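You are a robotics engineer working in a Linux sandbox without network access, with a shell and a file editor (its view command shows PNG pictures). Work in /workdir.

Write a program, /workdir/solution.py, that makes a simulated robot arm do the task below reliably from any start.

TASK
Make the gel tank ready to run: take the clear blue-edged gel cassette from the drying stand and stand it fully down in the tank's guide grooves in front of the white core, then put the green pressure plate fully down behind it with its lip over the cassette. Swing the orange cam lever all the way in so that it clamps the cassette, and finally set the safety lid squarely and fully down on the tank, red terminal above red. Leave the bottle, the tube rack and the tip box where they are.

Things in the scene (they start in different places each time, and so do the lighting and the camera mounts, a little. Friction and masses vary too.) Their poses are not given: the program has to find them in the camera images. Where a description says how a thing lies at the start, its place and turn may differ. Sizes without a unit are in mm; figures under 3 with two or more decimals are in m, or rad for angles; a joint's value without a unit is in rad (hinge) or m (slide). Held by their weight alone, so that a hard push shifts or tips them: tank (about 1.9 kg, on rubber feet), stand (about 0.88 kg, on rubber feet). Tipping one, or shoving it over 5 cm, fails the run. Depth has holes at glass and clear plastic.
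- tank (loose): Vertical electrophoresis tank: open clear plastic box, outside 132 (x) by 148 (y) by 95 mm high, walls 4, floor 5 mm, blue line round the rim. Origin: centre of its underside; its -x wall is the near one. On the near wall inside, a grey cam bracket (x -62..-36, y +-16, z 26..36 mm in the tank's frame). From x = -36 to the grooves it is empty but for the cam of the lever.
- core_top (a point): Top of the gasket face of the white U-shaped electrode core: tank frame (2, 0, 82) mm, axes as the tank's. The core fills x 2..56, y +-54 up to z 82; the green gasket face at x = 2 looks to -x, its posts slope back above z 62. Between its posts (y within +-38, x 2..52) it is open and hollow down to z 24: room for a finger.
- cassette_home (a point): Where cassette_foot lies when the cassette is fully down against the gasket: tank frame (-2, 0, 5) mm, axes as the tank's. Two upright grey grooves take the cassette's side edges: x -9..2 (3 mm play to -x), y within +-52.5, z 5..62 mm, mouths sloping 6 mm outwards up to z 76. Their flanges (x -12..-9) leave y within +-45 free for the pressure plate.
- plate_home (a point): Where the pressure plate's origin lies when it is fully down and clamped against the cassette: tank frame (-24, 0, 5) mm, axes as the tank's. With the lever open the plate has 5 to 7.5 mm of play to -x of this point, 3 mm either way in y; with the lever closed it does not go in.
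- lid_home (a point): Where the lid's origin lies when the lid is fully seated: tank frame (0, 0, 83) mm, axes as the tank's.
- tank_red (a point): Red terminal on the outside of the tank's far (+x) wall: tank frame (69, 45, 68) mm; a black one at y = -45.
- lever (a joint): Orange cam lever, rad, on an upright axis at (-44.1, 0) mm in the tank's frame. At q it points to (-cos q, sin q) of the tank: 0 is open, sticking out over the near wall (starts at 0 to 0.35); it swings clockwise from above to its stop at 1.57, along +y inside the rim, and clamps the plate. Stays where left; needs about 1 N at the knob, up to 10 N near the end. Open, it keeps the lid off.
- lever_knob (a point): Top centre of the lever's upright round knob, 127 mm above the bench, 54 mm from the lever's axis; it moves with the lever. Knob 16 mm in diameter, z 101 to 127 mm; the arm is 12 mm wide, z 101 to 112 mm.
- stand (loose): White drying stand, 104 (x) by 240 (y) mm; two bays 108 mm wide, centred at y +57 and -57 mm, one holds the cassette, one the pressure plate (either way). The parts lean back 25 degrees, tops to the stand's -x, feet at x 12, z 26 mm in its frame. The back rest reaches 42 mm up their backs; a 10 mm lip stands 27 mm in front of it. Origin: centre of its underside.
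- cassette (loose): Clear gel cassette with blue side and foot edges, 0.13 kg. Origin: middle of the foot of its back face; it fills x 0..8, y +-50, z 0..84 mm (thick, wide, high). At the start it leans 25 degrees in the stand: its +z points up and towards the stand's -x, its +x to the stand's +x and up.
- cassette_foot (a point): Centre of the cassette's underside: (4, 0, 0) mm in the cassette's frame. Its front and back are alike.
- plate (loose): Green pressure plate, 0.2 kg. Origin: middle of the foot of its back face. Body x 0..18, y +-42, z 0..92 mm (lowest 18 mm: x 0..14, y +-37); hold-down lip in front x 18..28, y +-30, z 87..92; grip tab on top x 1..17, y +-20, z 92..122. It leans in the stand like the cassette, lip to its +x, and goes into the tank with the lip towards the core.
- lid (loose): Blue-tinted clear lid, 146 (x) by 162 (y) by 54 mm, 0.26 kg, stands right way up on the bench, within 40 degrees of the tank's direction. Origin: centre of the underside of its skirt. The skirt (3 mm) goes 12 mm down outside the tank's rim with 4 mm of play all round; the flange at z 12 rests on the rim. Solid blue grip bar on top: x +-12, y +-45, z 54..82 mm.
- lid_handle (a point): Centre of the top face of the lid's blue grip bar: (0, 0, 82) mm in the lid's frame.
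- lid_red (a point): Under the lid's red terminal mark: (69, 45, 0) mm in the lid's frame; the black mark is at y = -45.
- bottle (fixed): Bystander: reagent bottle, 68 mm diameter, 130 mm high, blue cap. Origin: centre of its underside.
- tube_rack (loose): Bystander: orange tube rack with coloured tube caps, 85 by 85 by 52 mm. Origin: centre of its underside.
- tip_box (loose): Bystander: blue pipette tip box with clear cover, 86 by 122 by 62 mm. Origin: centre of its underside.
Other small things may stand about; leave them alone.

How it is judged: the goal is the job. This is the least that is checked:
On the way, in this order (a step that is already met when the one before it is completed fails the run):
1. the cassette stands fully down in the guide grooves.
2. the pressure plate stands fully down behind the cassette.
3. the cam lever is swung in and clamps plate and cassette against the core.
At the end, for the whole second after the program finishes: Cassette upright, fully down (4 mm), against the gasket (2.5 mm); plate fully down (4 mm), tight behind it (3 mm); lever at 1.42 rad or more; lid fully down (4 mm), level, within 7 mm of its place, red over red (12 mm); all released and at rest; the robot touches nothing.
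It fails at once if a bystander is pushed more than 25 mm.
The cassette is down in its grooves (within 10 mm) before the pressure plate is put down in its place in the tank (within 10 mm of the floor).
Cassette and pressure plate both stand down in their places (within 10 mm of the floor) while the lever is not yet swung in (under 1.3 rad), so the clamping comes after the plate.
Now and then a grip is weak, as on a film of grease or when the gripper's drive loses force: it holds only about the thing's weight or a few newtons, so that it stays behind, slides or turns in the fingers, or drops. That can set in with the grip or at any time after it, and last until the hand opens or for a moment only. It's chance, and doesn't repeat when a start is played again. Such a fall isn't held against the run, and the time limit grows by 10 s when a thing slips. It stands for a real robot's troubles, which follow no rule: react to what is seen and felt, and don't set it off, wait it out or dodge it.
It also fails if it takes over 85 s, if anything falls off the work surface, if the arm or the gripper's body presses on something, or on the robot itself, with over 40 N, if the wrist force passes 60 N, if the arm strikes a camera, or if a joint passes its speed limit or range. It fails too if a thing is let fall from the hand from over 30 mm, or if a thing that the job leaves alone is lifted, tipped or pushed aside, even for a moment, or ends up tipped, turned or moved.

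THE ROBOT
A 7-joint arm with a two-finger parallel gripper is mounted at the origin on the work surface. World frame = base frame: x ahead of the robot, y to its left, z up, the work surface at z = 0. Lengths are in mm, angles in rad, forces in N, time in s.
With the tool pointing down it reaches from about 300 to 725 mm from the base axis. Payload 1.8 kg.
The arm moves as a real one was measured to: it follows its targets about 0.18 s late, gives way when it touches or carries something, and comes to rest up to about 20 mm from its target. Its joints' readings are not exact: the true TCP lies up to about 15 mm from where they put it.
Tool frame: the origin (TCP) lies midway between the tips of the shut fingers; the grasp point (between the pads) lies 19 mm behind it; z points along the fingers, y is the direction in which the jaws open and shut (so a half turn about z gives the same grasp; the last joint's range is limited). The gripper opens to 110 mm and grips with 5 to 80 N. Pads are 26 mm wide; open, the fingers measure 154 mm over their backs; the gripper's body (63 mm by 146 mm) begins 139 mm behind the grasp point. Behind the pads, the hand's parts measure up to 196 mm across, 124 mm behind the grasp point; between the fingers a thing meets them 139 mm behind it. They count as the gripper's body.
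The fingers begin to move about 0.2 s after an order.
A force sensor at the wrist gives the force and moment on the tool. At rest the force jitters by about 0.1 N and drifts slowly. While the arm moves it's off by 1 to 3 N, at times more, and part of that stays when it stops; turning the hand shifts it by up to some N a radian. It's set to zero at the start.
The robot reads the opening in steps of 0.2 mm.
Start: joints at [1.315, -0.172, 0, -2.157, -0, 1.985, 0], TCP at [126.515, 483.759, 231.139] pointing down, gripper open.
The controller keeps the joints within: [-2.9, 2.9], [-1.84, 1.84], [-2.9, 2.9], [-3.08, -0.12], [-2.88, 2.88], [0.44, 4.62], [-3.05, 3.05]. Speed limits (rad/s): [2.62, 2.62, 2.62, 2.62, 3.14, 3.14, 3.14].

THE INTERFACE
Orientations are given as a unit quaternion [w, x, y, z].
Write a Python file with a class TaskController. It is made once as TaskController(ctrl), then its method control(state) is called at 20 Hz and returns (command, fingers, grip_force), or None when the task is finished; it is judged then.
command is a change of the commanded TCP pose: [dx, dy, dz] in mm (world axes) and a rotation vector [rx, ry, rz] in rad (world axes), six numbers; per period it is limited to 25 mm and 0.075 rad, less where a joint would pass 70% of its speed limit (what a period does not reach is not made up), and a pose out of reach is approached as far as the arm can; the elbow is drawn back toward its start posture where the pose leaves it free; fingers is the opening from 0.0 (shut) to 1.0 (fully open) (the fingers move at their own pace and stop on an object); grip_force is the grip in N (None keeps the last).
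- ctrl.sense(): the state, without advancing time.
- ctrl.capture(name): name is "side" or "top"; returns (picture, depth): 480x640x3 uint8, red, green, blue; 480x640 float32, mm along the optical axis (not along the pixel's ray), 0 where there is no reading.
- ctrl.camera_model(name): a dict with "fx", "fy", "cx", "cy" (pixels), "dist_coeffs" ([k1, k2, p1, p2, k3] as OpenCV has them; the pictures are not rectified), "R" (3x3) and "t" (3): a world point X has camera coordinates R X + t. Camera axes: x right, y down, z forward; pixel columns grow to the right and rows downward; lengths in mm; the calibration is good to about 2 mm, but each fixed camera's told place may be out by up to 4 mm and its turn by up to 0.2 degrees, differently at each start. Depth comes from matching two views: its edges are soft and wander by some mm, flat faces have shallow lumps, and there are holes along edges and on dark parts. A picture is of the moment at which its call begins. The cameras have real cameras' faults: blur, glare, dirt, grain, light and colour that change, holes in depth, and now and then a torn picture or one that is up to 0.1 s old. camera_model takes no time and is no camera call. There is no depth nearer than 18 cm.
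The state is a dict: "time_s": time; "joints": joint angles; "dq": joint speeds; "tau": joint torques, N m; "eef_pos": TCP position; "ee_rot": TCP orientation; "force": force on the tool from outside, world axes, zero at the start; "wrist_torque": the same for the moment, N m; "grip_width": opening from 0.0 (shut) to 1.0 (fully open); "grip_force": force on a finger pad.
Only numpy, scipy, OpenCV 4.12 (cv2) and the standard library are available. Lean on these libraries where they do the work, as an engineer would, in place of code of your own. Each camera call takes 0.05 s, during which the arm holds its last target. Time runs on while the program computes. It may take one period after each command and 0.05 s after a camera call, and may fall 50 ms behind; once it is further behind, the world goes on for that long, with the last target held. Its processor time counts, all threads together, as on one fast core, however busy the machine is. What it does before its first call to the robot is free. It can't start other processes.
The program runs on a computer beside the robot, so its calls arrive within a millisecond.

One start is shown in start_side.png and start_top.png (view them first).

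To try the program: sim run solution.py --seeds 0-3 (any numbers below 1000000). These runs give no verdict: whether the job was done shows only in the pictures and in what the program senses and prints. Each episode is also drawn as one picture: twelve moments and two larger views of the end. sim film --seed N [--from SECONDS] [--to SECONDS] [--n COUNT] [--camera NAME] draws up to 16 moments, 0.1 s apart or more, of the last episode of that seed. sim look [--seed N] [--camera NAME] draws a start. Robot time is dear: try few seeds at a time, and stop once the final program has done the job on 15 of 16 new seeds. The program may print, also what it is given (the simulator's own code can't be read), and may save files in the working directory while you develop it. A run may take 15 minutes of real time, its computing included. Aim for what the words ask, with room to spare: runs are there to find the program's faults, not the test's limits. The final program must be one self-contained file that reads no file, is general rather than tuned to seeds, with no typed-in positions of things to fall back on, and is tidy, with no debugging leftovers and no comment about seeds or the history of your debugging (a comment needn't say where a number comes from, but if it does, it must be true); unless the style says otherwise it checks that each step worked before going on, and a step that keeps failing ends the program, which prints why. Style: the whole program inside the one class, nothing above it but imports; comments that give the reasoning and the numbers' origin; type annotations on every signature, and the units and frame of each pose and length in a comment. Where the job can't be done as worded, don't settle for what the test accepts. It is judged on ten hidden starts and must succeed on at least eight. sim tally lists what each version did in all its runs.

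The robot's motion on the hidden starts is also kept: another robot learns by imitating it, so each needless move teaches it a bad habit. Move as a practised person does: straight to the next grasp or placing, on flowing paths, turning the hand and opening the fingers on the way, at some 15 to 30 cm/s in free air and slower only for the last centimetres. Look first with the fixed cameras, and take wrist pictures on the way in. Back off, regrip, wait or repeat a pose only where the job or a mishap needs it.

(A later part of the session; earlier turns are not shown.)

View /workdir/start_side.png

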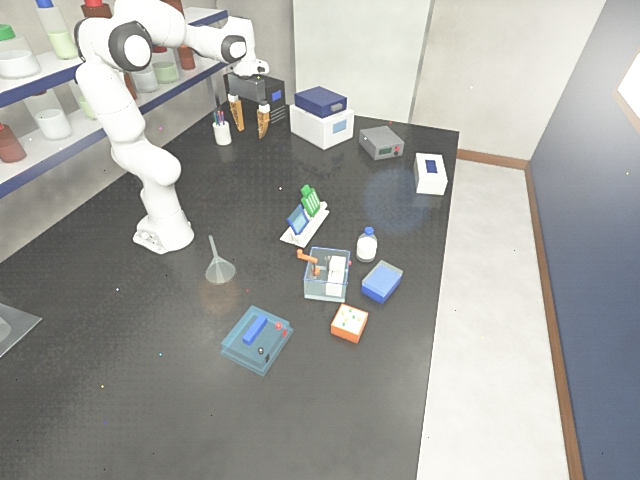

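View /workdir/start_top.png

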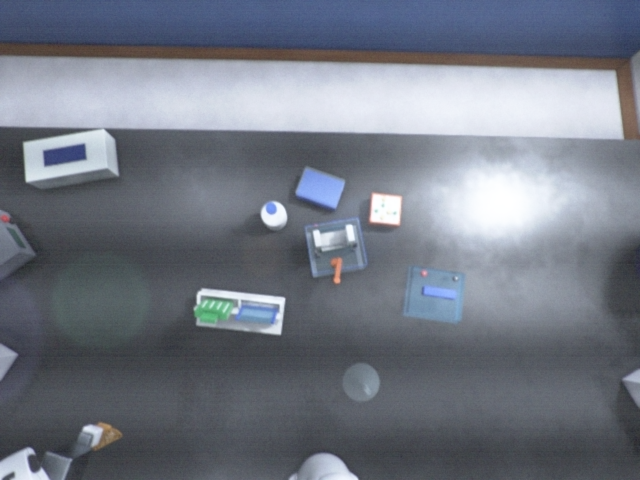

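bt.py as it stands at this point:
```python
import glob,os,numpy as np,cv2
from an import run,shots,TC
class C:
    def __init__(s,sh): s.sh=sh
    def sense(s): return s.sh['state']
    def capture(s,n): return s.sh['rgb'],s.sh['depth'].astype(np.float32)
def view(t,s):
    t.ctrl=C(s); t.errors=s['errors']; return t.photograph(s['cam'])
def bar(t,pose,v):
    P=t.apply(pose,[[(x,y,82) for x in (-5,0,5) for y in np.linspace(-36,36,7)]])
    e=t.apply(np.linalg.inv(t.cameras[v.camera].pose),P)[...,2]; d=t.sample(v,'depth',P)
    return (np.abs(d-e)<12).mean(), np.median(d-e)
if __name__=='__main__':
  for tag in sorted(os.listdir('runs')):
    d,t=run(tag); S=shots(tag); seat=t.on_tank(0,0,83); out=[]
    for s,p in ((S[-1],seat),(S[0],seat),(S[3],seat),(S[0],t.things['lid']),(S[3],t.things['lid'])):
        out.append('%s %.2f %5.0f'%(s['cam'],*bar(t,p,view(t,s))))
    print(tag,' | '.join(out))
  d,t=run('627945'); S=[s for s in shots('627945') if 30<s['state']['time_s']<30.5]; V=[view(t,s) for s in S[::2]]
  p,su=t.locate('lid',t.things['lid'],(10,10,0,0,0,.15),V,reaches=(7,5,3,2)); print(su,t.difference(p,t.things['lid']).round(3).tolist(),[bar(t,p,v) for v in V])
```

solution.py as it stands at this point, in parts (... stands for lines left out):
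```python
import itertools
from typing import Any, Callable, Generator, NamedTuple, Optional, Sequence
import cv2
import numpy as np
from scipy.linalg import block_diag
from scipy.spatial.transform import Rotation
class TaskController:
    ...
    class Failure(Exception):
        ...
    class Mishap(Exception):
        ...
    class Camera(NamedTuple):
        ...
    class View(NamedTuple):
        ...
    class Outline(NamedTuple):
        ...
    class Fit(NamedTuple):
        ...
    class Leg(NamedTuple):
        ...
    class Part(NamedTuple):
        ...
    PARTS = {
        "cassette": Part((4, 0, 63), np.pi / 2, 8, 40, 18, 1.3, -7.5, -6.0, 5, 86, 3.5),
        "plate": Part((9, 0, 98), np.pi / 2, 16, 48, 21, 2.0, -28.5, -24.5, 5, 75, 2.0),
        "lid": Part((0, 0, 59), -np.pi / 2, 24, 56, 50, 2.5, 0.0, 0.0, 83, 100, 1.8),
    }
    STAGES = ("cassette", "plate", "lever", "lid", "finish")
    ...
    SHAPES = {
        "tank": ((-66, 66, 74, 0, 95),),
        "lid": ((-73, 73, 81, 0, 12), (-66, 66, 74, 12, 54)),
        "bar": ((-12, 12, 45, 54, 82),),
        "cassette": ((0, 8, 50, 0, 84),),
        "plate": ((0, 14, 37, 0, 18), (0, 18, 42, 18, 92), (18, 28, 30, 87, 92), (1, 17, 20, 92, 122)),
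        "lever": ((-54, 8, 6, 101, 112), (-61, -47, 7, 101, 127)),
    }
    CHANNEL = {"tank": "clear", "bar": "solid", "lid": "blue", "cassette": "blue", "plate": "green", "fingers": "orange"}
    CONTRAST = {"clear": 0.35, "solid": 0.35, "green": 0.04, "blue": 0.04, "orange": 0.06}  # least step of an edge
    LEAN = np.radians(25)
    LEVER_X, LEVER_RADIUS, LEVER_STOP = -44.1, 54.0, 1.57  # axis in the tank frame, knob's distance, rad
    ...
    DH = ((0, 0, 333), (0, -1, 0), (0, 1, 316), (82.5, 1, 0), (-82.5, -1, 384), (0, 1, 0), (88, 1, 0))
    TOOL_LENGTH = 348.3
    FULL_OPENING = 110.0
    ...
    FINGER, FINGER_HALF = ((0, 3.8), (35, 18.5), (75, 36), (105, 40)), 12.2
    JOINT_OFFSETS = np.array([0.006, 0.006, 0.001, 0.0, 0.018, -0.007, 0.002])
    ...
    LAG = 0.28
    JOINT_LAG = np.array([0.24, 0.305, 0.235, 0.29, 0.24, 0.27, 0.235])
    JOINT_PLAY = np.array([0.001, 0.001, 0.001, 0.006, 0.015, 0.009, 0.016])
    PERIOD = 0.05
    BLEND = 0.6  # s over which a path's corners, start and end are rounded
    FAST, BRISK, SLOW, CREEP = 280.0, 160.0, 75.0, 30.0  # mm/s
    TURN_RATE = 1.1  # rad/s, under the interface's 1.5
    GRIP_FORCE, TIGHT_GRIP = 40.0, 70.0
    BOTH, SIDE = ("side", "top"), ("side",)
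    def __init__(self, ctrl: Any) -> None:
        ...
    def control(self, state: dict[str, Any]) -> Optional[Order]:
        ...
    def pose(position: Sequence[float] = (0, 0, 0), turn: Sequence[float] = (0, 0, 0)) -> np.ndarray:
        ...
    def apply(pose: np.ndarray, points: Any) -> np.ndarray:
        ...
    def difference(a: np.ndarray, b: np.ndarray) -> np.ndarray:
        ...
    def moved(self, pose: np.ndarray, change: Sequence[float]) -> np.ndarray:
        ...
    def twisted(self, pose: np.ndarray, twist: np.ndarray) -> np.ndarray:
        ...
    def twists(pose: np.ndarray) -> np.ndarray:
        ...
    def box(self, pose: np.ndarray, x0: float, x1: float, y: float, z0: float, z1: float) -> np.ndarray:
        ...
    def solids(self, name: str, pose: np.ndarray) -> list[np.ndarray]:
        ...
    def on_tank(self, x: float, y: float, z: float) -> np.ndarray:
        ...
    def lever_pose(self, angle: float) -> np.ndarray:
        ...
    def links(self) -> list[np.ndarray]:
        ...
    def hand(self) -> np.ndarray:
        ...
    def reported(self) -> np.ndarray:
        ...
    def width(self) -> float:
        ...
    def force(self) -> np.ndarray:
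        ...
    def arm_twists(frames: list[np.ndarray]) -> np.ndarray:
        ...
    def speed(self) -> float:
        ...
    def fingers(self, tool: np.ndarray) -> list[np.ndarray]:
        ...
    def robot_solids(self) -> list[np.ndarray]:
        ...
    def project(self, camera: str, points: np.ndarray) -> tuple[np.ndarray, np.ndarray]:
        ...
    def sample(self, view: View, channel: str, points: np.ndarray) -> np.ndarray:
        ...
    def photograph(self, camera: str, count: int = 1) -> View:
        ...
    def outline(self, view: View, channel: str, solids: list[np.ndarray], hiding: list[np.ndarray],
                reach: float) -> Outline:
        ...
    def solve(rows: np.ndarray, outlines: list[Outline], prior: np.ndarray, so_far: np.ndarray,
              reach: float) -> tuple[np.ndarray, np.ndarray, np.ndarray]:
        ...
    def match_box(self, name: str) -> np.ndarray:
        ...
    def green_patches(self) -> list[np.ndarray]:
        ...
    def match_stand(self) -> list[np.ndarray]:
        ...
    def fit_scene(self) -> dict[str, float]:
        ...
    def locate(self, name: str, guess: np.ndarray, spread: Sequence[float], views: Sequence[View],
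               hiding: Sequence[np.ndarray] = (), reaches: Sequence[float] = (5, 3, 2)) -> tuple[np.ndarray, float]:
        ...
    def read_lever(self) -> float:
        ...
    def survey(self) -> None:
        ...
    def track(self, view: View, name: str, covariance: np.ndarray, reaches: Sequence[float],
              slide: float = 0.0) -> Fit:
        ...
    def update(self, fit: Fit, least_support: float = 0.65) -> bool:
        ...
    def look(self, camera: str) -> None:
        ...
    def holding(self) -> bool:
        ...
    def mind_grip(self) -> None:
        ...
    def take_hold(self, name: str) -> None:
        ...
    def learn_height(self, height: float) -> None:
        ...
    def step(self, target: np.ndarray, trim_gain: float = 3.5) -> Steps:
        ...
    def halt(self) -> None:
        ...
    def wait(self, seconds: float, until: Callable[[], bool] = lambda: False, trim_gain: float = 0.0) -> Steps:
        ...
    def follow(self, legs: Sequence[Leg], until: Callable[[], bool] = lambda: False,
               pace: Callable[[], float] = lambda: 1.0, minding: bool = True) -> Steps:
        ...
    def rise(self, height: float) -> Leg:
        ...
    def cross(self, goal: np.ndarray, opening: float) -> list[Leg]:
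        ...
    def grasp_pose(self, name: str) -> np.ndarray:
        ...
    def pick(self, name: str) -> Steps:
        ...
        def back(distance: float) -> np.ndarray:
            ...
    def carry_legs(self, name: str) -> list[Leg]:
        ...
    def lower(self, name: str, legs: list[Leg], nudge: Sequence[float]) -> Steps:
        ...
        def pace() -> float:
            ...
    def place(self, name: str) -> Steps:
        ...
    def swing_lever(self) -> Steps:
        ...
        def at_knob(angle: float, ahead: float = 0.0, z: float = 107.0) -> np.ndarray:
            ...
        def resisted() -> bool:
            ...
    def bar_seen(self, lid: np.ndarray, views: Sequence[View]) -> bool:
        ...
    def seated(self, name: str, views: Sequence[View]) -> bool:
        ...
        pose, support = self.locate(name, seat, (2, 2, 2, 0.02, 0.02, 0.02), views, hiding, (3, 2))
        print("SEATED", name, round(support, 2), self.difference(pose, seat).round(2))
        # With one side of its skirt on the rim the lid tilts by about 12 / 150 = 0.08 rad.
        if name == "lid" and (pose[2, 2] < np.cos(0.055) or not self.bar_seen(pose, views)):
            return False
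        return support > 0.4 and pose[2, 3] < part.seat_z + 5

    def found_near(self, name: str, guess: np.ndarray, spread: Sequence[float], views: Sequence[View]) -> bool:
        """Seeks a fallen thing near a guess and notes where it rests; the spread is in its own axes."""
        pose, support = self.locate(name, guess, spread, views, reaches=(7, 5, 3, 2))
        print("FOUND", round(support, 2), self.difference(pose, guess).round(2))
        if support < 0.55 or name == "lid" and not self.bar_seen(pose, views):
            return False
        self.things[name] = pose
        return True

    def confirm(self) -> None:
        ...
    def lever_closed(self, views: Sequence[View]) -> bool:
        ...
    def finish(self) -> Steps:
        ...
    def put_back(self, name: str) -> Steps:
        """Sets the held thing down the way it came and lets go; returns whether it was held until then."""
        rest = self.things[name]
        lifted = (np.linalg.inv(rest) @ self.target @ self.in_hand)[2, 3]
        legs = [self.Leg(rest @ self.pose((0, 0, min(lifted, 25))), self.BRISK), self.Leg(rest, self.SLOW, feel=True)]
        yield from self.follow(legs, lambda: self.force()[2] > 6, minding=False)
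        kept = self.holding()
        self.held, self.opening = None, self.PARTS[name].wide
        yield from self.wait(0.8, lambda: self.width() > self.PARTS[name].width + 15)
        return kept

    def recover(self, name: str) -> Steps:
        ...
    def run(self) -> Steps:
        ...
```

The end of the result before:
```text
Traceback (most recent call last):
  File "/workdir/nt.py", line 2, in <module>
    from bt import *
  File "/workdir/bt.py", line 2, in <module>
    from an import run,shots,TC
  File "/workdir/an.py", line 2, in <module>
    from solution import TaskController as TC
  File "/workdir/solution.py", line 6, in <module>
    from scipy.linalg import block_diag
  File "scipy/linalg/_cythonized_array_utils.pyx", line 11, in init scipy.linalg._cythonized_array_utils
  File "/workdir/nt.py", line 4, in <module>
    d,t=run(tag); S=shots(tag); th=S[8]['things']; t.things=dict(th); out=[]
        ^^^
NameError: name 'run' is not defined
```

```bash
cd /workdir && mv nt.py negtest.py && python3 negtest.py
```

```text
266285 cassette gone 0.00 | plate gone 0.00 | lid gone 0.25 False | cassette there 0.97 0.4 | plate there 0.91 0.9
292120 cassette gone 0.00 | plate gone 0.00 | lid gone 0.16 False | cassette there 0.97 0.4 | plate there 0.79 1.0
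455181 cassette gone 0.00 | plate gone 0.00 | lid gone 0.00 False | cassette there 0.97 0.4 | plate there 0.51 1.5
458459 cassette gone 0.00 | plate gone 0.00 | lid gone 0.24 False | cassette there 1.00 0.3 | plate there 0.75 1.4
471324 cassette gone 0.03 | plate gone 0.00 | lid gone 0.00 False | cassette there 0.93 0.3 | plate there 0.71 2.4
486377 cassette gone 0.00 | plate gone 0.00 | lid gone 0.43 False | cassette there 0.93 0.5 | plate there 0.65 1.0
489350 cassette gone 0.00 | plate gone 0.00 | lid gone 0.00 False | cassette there 0.93 0.4 | plate there 0.64 1.1
501726 cassette gone 0.15 | plate gone 0.05 | lid gone 0.42 False | cassette there 0.94 0.6 | plate there 0.65 1.8
502277 cassette gone 0.00 | plate gone 0.00 | lid gone 0.18 False | cassette there 0.97 0.6 | plate there 0.92 0.7
508160 cassette gone 0.00 | plate gone 0.00 | lid gone 0.00 False | cassette there 0.67 2.4 | plate there 0.66 4.1
621857 cassette gone 0.00 | plate gone 0.00 | lid gone 0.00 False | cassette there 0.59 0.9 | plate there 0.54 0.8
627945 cassette gone 0.03 | plate gone 0.00 | lid gone 1.00 True | cassette there 1.00 1.1 | plate there 0.68 0.4
677472 cassette gone 0.00 | plate gone 0.00 | lid gone 0.43 False | cassette there 0.95 0.1 | plate there 0.90 1.2
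694371 cassette gone 0.22 | plate gone 0.00 | lid gone 0.00 False | cassette there 0.93 0.5 | plate there 0.81 0.5
780193 cassette gone 0.00 | plate gone 0.00 | lid gone 0.08 False | cassette there 1.00 0.5 | plate there 0.64 1.0
```

```bash
cd /workdir && sed -i 's/if support < 0.55 or name == "lid"/if support < 0.4 or name == "lid"/' solution.py && cat > inj.py <<'E'

_Dev = TaskController
class TaskController(_Dev):
    def control(s, st):
        r=super().control(st)
        if not hasattr(s,'_done'): s._done=set(); s._until=0; s._shut=0
        if r is None: return r
        if s.held and s.held not in s._done:
            P=s.hand()@s.in_hand; up=P[2,3]-s.things[s.held][2,3]; T=np.linalg.inv(s.things['tank'])@P; d=np.hypot(*T[:2,3])
            if COND:
                s._done.add(s.held); s._until=st['time_s']+0.2; print('INJECT',s.held,round(st['time_s'],2))
        if st['time_s']<s._until and s.held: return r[0],(s.PARTS[s.held].width+6)/110,r[2]
        return r
E
(cat solution.py devtail.py; sed "s/COND/(s.held!='lid' and up>1.5) or (s.held=='lid' and up>135)/" inj.py) > dev.py; sim run dev.py --seeds 14 | grep -v -e drawn -e printed
```

```text
seed 14: ran (60.25 s, 0.25 s of it while the program computed)
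  peaks (forces smoothed over 0.04 s; joint_speed as a share of its limit): {'wrist_N': 13.4, 'joint_speed': 0.4}
    INJECT cassette 4.64
    Mishap: the grip on the cassette is weak.
    FOUND 0.67 [-1.23  3.15 -0.03  0.01 -0.02 -0.  ]
      14.3 cassette True [ 0.   1.8 -2.7  0.2 -0.1  0.2] [-3.1  2.6  6.4] [ 0.15  0.89 -0.13]
    SEATED cassette 0.72 [ 1.35 -2.54  0.59 -0.   -0.01  0.  ]
    INJECT plate 19.09
    Mishap: the grip on the plate is weak.
    FOUND 0.48 [ 3.14 -9.   -0.03  0.01 -0.03  0.01]
    Mishap: a finger has landed on the plate.
    FOUND 0.63 [-1.87  5.5  -0.11  0.01 -0.04  0.01]
      31.4 plate True [-0.5  0.5 -0.3  0.1 -0.   0.2] [-1.9  2.7  9.5] [ 0.73  0.18 -0.02]
    SEATED plate 0.78 [-1.29 -1.15 -1.    0.    0.01  0.01]
      37.2 lever 1.57 [-2.7 -2.4  0.9]
    LEVER 1.58 TANK 0.91 0.7
    INJECT lid 42.99
    The lid is slipping; gripping harder.
    Mishap: the lid has slipped out of the fingers.
    FOUND 0.26 [-1.247e+01  5.249e+01  0.000e+00  0.000e+00  0.000e+00  2.000e-02]
    SEATED lid 0.85 [-0.06  0.78  1.08 -0.02 -0.06 -0.02]
    FOUND 0.88 [ 0.23  0.67 -4.98 -0.03 -0.07 -0.02]
    FOUND 0.97 [ 0.55 -9.57  0.    0.    0.   -0.04]
      57.5 lid True [-0.1 -1.9  1.7 -0.4  0.  -0.1] [-2.4 -0.5  9.6] [0.13 0.61 0.01]
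    SEATED lid 0.89 [-0.66 -0.3   0.15 -0.02 -0.01 -0.01]
    The tank is ready to run.
    tag 627945 t=58.8 [ 9.  6.  2. -4. 19. -6.  5.] [-1.8 -1.4  1.1]
1 run
```

```bash
cd /workdir && ls -t pics | head -1; python3 an.py 627945 log 18.5 27 3;  python3 an.py 627945 im 19 28 1; cp pics/$(ls -t pics | head -1) c.png
```

View /workdir/c.png

View /workdir/a.png

```text
film_46_14.png
18.54 pla [-64.5 343.5  26.2] err [-0.5 -0.4  1. ] [-0.1  0.   0. ] trim [6.3 4.6 3.7] F [-0.7 -0.5  0.3] w 13.9 g 39.9 cpu 0
18.69 pla [-64.4 343.5  26.2] err [-0.4 -0.4  1. ] [-0.2 -0.   0. ] trim [6.5 4.9 3.2] F [-0.6 -0.7  0.1] w 13.9 g 39.9 cpu 0
18.84 pla [-64.3 343.4  26.2] err [-0.4 -0.4  1. ] [-0.2 -0.   0. ] trim [6.7 5.1 2.7] F [-0.7 -0.5  0.5] w 13.9 g 39.9 cpu 1
18.99 pla [-64.5 343.7  26.3] err [ 0.2 -0.2 -0.3] [-0.   0.  -0.2] trim [6.7 5.3 2.5] F [ 1.1  0.2 -2. ] w 13.9 g 39.9 cpu 0
19.19 pla [-65.3 346.7  32.5] err [ 3.9  2.2 -4.7] [ 0.5  0.1 -0.5] trim [5.  4.1 5. ] F [ 0.5 -0.3 -2.3] w 13.9 g 39.9 cpu 2
19.39 pla [-69.3 346.5  56.1] err [ 4.   1.8 -0.9] [ 0.2 -0.  -0.5] trim [2.2 2.  7.1] F [ 0.1 -0.3  0.2] w 18.7 g 0.3 cpu 1
19.54 pla [-69.9 346.4  82.3] err [3.2 1.5 6.5] [ 0.4 -0.7 -0.3] trim [0.5 0.8 4.7] F [0.  0.1 2.3] w 21.9 g 0.0 cpu 2
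19.69 pla [-73.  345.8  90.3] err [0.3 1.2 3.5] [ 0.2 -0.7  0.1] trim [-0.   0.1  2.7] F [0.3 0.2 0.8] w 1.5 g 0.0 cpu 0
19.84 pla [-74.9 344.2  85.9] err [-0.8  0.3  1.7] [ 0.1 -0.3  0. ] trim [ 0.4 -0.2  1.5] F [0.2 0.3 0.6] w 0.5 g 0.0 cpu 1
19.99 pla [-77.5 341.1  71.8] err [-2.1 -1.3 -0.8] [-0.5  0.5  0.4] trim [1.2 0.4 1.5] F [ 0.3 -0.3  0.1] w 0.5 g 0.0 cpu 0
20.14 pla [-74.2 341.5  53.9] err [-0.2 -0.4 -1.1] [-0.3  0.3  0.4] trim [1.5 0.9 2. ] F [-0.2  0.6 -0.2] w 0.5 g 0.0 cpu 3
20.29 pla [-72.1 342.1  38.5] err [-1.  0. -2.] [-0.2  0.4  0.4] trim [1.8 1.  2.9] F [ 0.9  0.1 -2.1] w 0.5 g 0.0 cpu 0
20.44 pla [-69.  341.7  31.4] err [-2.1 -1.  -0. ] [-0.1  0.2  0.2] trim [2.7 1.4 3.4] F [ 0.4  0.  -1.1] w 0.5 g 0.0 cpu 0
20.59 - [-100.9  335.9  122.7] err [-2.9 -2.2  2.2] [-0.   0.2  0.1] trim [3.5 2.2 3. ] F [ 0.4 -0.3 -0.5] w 0.5 g 0.0 cpu 2
20.74 - [-98.8 337.  123. ] err [-1.2 -1.2  3.4] [ 0.  -0.1  0. ] trim [3.5 2.2 3. ] F [ 0.3  0.1 -0.4] w 0.5 g 0.0 cpu 0
20.89 - [-97.2 338.1 122.3] err [ 0.4 -0.2  2.8] [ 0.2 -0.3  0.1] trim [3.5 2.2 3. ] F [ 2.7 -2.5  7.7] w 26.1 g 4.9 cpu 0
21.04 - [-88.3 338.3 130.2] err [ 9.3 -0.2 10.8] [ 0.6 -1.1 -0.3] trim [-0.4  1.5 -1.9] F [3.7 0.7 2.9] w 47.0 g 2.7 cpu 1
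21.19 - [-88.8 339.  130. ] err [ 8.8  0.5 10.6] [ 0.6 -1.  -0.2] trim [-4.9  0.4 -7.5] F [ 1.6 -1.1  3.9] w 47.8 g 4.4 cpu 2
21.34 - [-89.2 339.1 129.9] err [8.8 0.7 9.5] [ 0.6 -1.  -0.2] trim [ -9.4  -0.7 -12.8] F [ 1.3 -1.3  3.4] w 48.0 g 5.1 cpu 0
21.49 - [-93.7 338.5 130.3] err [7.8 0.5 2.7] [ 0.1 -0.6 -0.3] trim [-13.7  -1.8 -15.8] F [ 1.2 -0.1 -3. ] w 48.0 g 2.5 cpu 0
21.64 - [-105.4  340.1  135.2] err [ 3.4  2.8 -8. ] [-0.   0.2 -0.3] trim [-16.   -3.1 -13.2] F [-0.4  0.7 -2.4] w 48.0 g 2.0 cpu 0
21.79 - [-116.1  339.4  148. ] err [-1.3  2.7 -8.1] [-0.2  0.4 -0.2] trim [-16.2  -5.   -8.9] F [-2.5  0.9 -1.6] w 48.0 g 0.0 cpu 0
22.14 - [-125.3  336.3  152.7] err [-8.8 -0.2 -7.6] [-0.5  0.7  0.1] trim [-5.9 -3.1  0.8] F [-2.  -0.1 -1.9] w 48.0 g 0.0 cpu 1
22.29 - [-123.2  336.4  155.9] err [-6.3  0.1 -5. ] [-0.3  0.4  0.1] trim [-2.  -2.3  4.1] F [-1.4  0.2 -1.3] w 48.0 g 0.0 cpu 2
22.49 - [-120.3  334.6  166.4] err [0.1 1.3 1. ] [-0.   0.1 -0. ] trim [-0.6 -2.5  4.4] F [-0.4  0.2 -0. ] w 48.0 g 0.0 cpu 19
22.69 - [-125.2  330.8  169. ] err [-0.1  3.1 -2.4] [ 0.1  0.5 -0.1] trim [-0.5 -4.5  5.3] F [-0.6 -0.4  0.3] w 48.0 g 0.0 cpu 15
22.89 - [-123.9  324.8  162.6] err [-3.  -2.  -0.3] [-0.2  0.3  0.5] trim [ 0.9 -4.2  6.4] F [-0.8 -0.3 -0.5] w 48.0 g 0.0 cpu 16
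23.04 - [-119.5  324.8  157.3] err [-3.5 -2.7  4.3] [ 0.  -0.1  0.4] trim [ 2.3 -2.5  4.7] F [-0.2 -0.3  0.7] w 48.0 g 0.0 cpu 1
23.19 - [-115.9  326.   143.8] err [-4.9 -2.   0.7] [0.1 0.  0.4] trim [ 4.4 -0.9  3.5] F [-0.8  0.7 -0.9] w 48.0 g 0.0 cpu 2
23.34 - [-109.6  327.8  132.6] err [0. 0. 0.] [0. 0. 0.] trim [-0.5 -4.5  5.3] F [-9.9 -3.1 12.8] w 48.0 g 11.0 cpu 0
23.49 - [-107.1  329.   134.5] err [2.4 1.1 2. ] [ 0.1 -0.3 -0.1] trim [-1.6 -5.4  4.3] F [-0.8  0.7 -0.1] w 48.0 g 2.2 cpu 1
23.64 - [-110.3  327.6  132.5] err [-0.7 -0.2 -0.1] [ 0.1  0.1 -0. ] trim [-1.7 -5.4  4. ] F [ 1.7  0.3 -2.6] w 48.0 g 0.1 cpu 0
23.79 - [-110.3  327.6  134.7] err [ 0.4 -0.1 -0.1] [ 0.2  0.  -0.1] trim [-1.5 -5.3  4.2] F [ 1.1  0.6 -1.7] w 48.0 g 0.0 cpu 2
23.94 - [-112.2  324.7  145.9] err [ 3.6 -2.6  0.9] [ 0.2 -0.  -0.2] trim [-3.  -4.8  3.9] F [ 0.9 -0.4 -1.1] w 48.0 g 0.0 cpu 0
24.09 - [-120.2  324.6  162.3] err [ 3.6 -1.7  1.4] [ 0.2 -0.2 -0.3] trim [-5.4 -3.8  3.2] F [ 0.5 -0.1 -0.4] w 48.0 g 0.0 cpu 2
24.34 - [-130.3  326.2  173.3] err [-0.8  0.8  0.8] [ 0.1 -0.2  0.2] trim [-5.4 -4.3  2.3] F [-0.2 -0.4  0.2] w 48.0 g 0.0 cpu 47
24.59 - [-131.2  325.7  172.1] err [-1.7  0.3 -0.7] [ 0.  -0.1  0.3] trim [-4.  -4.4  2.8] F [ 0.1 -0.2 -0.2] w 48.0 g 0.0 cpu 0
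24.79 - [-132.2  326.4  171.6] err [-1.5  0.1 -1.7] [-0.2  0.3  0.5] trim [-3.  -4.3  3.6] F [0.7 0.1 0.5] w 48.0 g 0.0 cpu 15
24.99 - [-133.4  329.6  169.5] err [-1.5 -0.3 -1.4] [-0.4  0.5  0.3] trim [-2.  -3.9  5.1] F [0.3 0.6 0.3] w 48.0 g 0.0 cpu 15
25.19 - [-131.6  330.3  163.4] err [-4.3 -1.6  2.8] [-0.2  0.1  0.2] trim [ 0.  -2.8  3.8] F [-0.3  0.1  0.1] w 48.0 g 0.0 cpu 15
25.34 - [-127.2  329.3  151.8] err [-5.1 -3.1  0.9] [-0.1  0.1  0.2] trim [ 2.3 -1.   2.9] F [ 0.3 -1.1 -0.2] w 48.0 g 0.0 cpu 1
25.49 - [-120.8  331.2  139.9] err [-4.  -2.  -1.2] [-0.   0.2  0.1] trim [4.4 0.8 3.2] F [ 0.1 -0.8 -1.1] w 48.0 g 0.0 cpu 0
25.64 - [-114.   334.2  130.4] err [-2.5  0.3 -0.8] [-0.   0.2  0.1] trim [5.9 1.3 3.8] F [-0.5  0.4 -0.5] w 48.0 g 0.0 cpu 0
25.79 - [-108.2  334.1  122.3] err [-1.6 -0.5 -0.1] [-0.1  0.1 -0. ] trim [6.8 1.4 3.9] F [ 0.2  0.1 -0.3] w 48.0 g 0.0 cpu 0
25.94 - [-104.9  333.3  117.4] err [-1.  -1.7  0. ] [-0.1  0.2 -0. ] trim [7.3 2.3 4. ] F [ 0.3 -0.1 -0.6] w 48.0 g 0.0 cpu 0
26.09 - [-103.4  333.3  116.6] err [-0.1 -1.7  0.5] [-0.1  0.1 -0.2] trim [7.3 3.2 3.8] F [-0.7 -0.4 -0.4] w 48.0 g 0.2 cpu 0
26.24 - [-103.5  333.5  116.6] err [-0.2 -1.6  0.5] [-0.1  0.1 -0.2] trim [7.3 3.5 3.7] F [-0.9 -0.2  0. ] w 22.1 g 0.3 cpu 1
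26.39 pla [-62.3 340.3  27. ] err [ 0.9 -0.7  1.8] [ 0.1 -0.1 -0.1] trim [6.8 3.9 2.8] F [-0.6 -0.4  0.1] w 14.2 g 39.3 cpu 0
26.54 pla [-62.4 340.5  27.1] err [ 0.9 -0.6  1.8] [ 0.1 -0.1 -0.1] trim [6.4 4.1 1.9] F [-0.5 -0.4 -0.1] w 14.2 g 39.3 cpu 1
26.69 pla [-62.4 340.5  27.1] err [ 1.1 -0.5  1.3] [ 0.  -0.1 -0.1] trim [5.8 4.3 1. ] F [-0.  -0.3 -0.2] w 14.2 g 39.3 cpu 0
26.89 pla [-64.3 343.4  28.9] err [ 3.5  1.7 -4.3] [ 0.4  0.2 -0.5] trim [4.1 3.4 2.6] F [ 0.3  0.1 -2.7] w 13.9 g 39.3 cpu 17
```

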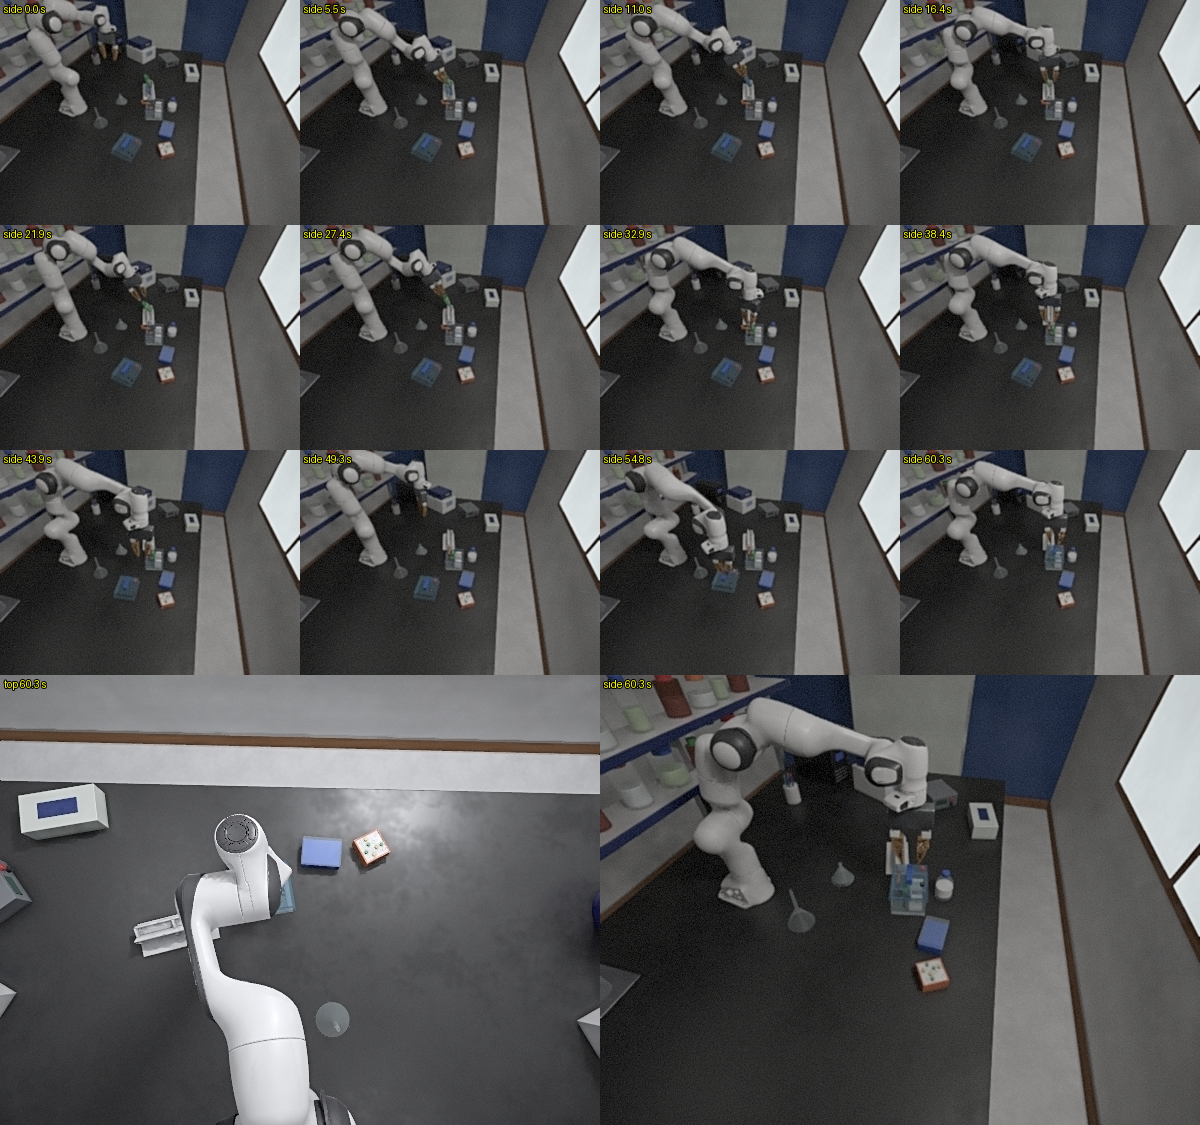

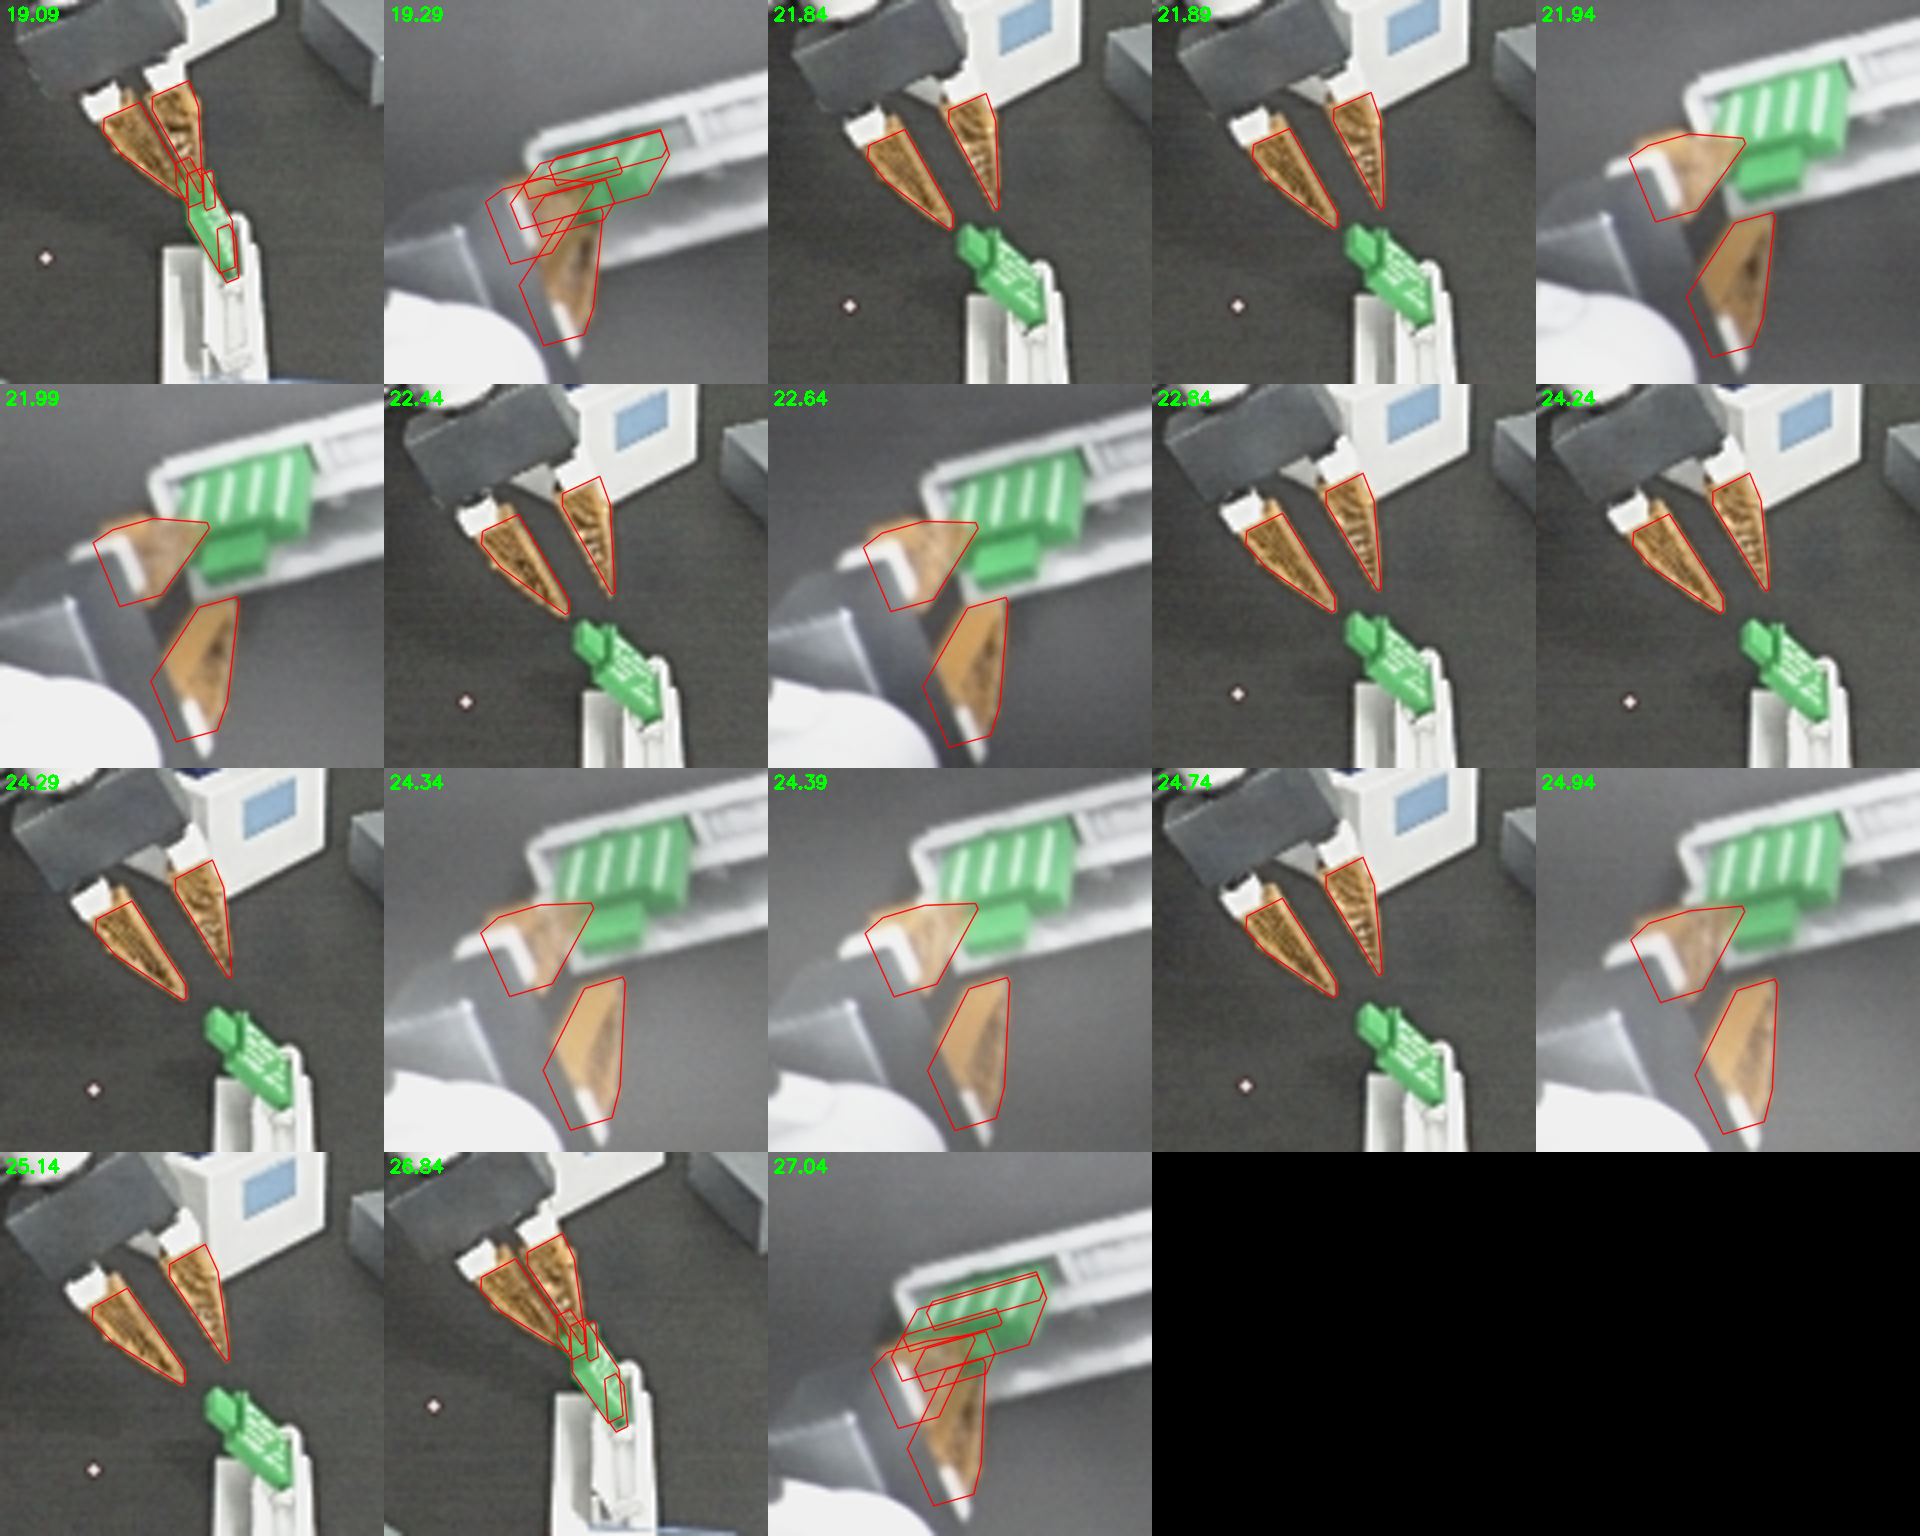

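```bash
cd /workdir && python3 - <<'E'
s=open('solution.py').read()
def rep(a,b):
    global s
    assert s.count(a)==1,a
    s=s.replace(a,b)
def between(a,b,new):
    global s
    i=s.index(a); j=s.index(b,i); s=s[:i]+new+s[j:]
between("    def found_near(","        if support < 0.4 or",'''    def found_near(self, name: str, guesses: Sequence[np.ndarray], spread: Sequence[float], views: Sequence[View]) -> bool:
        """Seeks a fallen thing near some guesses and notes where it rests; the spread is in its own axes."""
        pose, support = max((self.locate(name, guess, spread, views, reaches=(7, 5, 3, 2)) for guess in guesses),
                            key=lambda candidate: candidate[1])
        print("FOUND", round(support, 2), self.difference(pose, guesses[0]).round(2))
''')
between("        legs = [self.Leg(rest @ self.pose((0, 0, min","    def run(",'''        legs = [self.Leg(rest @ self.pose((0, 0, height)), self.SLOW, feel=True) for height in (min(lifted, 25), 0)]
        yield from self.follow(legs, lambda: self.force()[2] > 6 or not self.holding(), minding=False)
        if not self.holding():
            return False
        self.held, self.opening = None, self.PARTS[name].wide
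        yield from self.wait(0.8, lambda: self.width() > self.PARTS[name].width + 15)
        return True

    def recover(self, name: str) -> Steps:
        """Gets ready to pick the thing again; returns whether it is in its place after all."""
        part, rest = self.PARTS[name], self.things[name]
        if self.holding() and (yield from self.put_back(name)):
            return False
        self.held, self.opening = None, max(self.opening, part.loose)
        yield from self.follow([self.Leg(self.target @ self.pose((0, 0, -45)), self.BRISK)])
        views = [self.photograph(camera, 2) for camera in self.BOTH]
        if name == "lid":
            guesses, spread = [rest], (10, 10, 0, 0, 0, 0.15)
        else:  # fallen into its bay, it can skid to the lip and so pivot on the top of the 42 mm back rest
            guesses = [rest @ self.pose((0, 0, 42), (0, -lean, 0)) @ self.pose((0, 0, -42)) for lean in (0, 0.2, 0.4)]
            spread = (2, 8, 2, 0.005, 0.05, 0.02)
        if self.found_near(name, guesses, spread, views):
            return False
        if self.seated(name, views):
            return True
        if name == "lid":  # it may sit askew on the tank, or lie anywhere on the bench, hidden by the arm
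            if self.found_near(name, [self.on_tank(0, 0, part.seat_z + 6)], (8, 8, 6, 0.1, 0.1, 0.1), views):
                return False
            yield from self.follow(self.cross(self.start, part.wide))
            views = [self.photograph(camera, 3) for camera in self.BOTH]
            if self.found_near(name, [self.match_box(name)], spread, views):
                return False
        raise self.Failure(f"the {name} is neither in its place nor where it can be picked up again")

''')
open('solution.py','w').write(s)
E
cat > negtest.py <<'E'
import os,io,contextlib,numpy as np
from bt import *
def best(t,n,r,V):
    o=[t.locate(n,r@t.pose((0,0,42),(0,-l,0))@t.pose((0,0,-42)),(2,8,2,.005,.05,.02),V,reaches=(7,5,3,2)) for l in (0,.2,.4)]
    p,su=max(o,key=lambda c:c[1]); d=np.linalg.inv(r)@p
    return '%.2f %s lean %.2f'%(su,d[:3,3].round(0),np.arcsin(-d[0,2]))
for tag in sorted(os.listdir('runs')):
    d,t=run(tag); S=shots(tag); th=S[8]['things']; t.things=dict(th); out=[]
    lid=[i for i,s in enumerate(S) if s['held']=='lid']; 
    i=lid[0]-1; V=[view(t,[s for s in S[:i+1] if s['cam']==c][-1]) for c in ('side','top')]
    for n in('cassette','plate'): out.append('gone '+best(t,n,th[n],V)[:4])
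    for n in('cassette','plate'):
        k=[i for i,s in enumerate(S) if s['held']==n][0]; V=[view(t,[s for s in S[:k] if s['cam']==c][-1]) for c in ('side','top')]
        out.append(n+' '+best(t,n,th[n],V))
    print(tag,' | '.join(out))
d,t=run('627945'); S=shots('627945'); th=S[8]['things']
for n,a,b in (('plate',21.8,22),('plate',24.2,24.4),('cassette',6.5,8)):
    Q=[s for s in S if a<s['state']['time_s']<b][:4]; print(n,[round(s['state']['time_s'],2) for s in Q],best(t,n,th[n],[view(t,s) for s in Q[::2]]))
E
python3 negtest.py
```

```text
266285 gone 0.00 | gone 0.00 | cassette 0.97 [ 0.  0. -0.] lean 0.01 | plate 0.91 [1. 0. 0.] lean 0.02
292120 gone 0.00 | gone 0.00 | cassette 0.97 [ 0. -0. -0.] lean 0.01 | plate 0.89 [ 1. -0. -2.] lean 0.01
455181 gone 0.25 | gone 0.00 | cassette 0.97 [-1.  0.  0.] lean -0.02 | plate 0.68 [-7.  2. -1.] lean -0.04
458459 gone 0.00 | gone 0.00 | cassette 1.00 [-1. -0.  0.] lean -0.02 | plate 0.85 [-3. -1.  1.] lean -0.02
471324 gone 0.08 | gone 0.00 | cassette 0.94 [ 2. -1.  2.] lean 0.02 | plate 0.74 [ 4. -4.  1.] lean 0.03
486377 gone 0.00 | gone 0.00 | cassette 0.93 [-1.  0. -1.] lean -0.02 | plate 0.76 [-3.  1. -3.] lean -0.02
489350 gone 0.00 | gone 0.00 | cassette 0.93 [-1.  1.  0.] lean -0.03 | plate 0.64 [-0. -1. -0.] lean -0.00
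501726 gone 0.24 | gone 0.09 | cassette 1.00 [ 1. -1.  1.] lean 0.02 | plate 0.70 [ 4. -3.  1.] lean 0.03
502277 gone 0.00 | gone 0.02 | cassette 0.97 [0. 0. 1.] lean -0.01 | plate 0.96 [ 0. -0. -0.] lean 0.02
508160 gone 0.00 | gone 0.00 | cassette 0.78 [ 0. -3.  1.] lean -0.01 | plate 0.79 [-6.  5.  1.] lean -0.06
621857 gone 0.00 | gone 0.00 | cassette 0.59 [-0.  1. -1.] lean 0.02 | plate 0.62 [ 1. -3.  4.] lean -0.01
627945 gone 0.05 | gone 0.00 | cassette 1.00 [-0.  1.  1.] lean -0.02 | plate 0.81 [ 1. -1.  2.] lean 0.04
677472 gone 0.00 | gone 0.00 | cassette 0.95 [-0. -0.  0.] lean -0.02 | plate 0.89 [-3.  1. -0.] lean -0.02
694371 gone 0.22 | gone 0.00 | cassette 0.93 [ 2. -0.  0.] lean 0.03 | plate 0.81 [-1. -0. -2.] lean 0.00
780193 gone 0.00 | gone 0.00 | cassette 1.00 [-2.  0. -1.] lean -0.03 | plate 0.60 [ 0.  1. -1.] lean 0.00
plate [21.84, 21.89, 21.94, 21.99] 0.80 [ 8. -9.  2.] lean 0.24
plate [24.24, 24.29, 24.34, 24.39] 0.84 [ 13. -10.   4.] lean 0.27
cassette [7.39, 7.44, 7.49, 7.54] 1.00 [11. -2. -1.] lean 0.34
```

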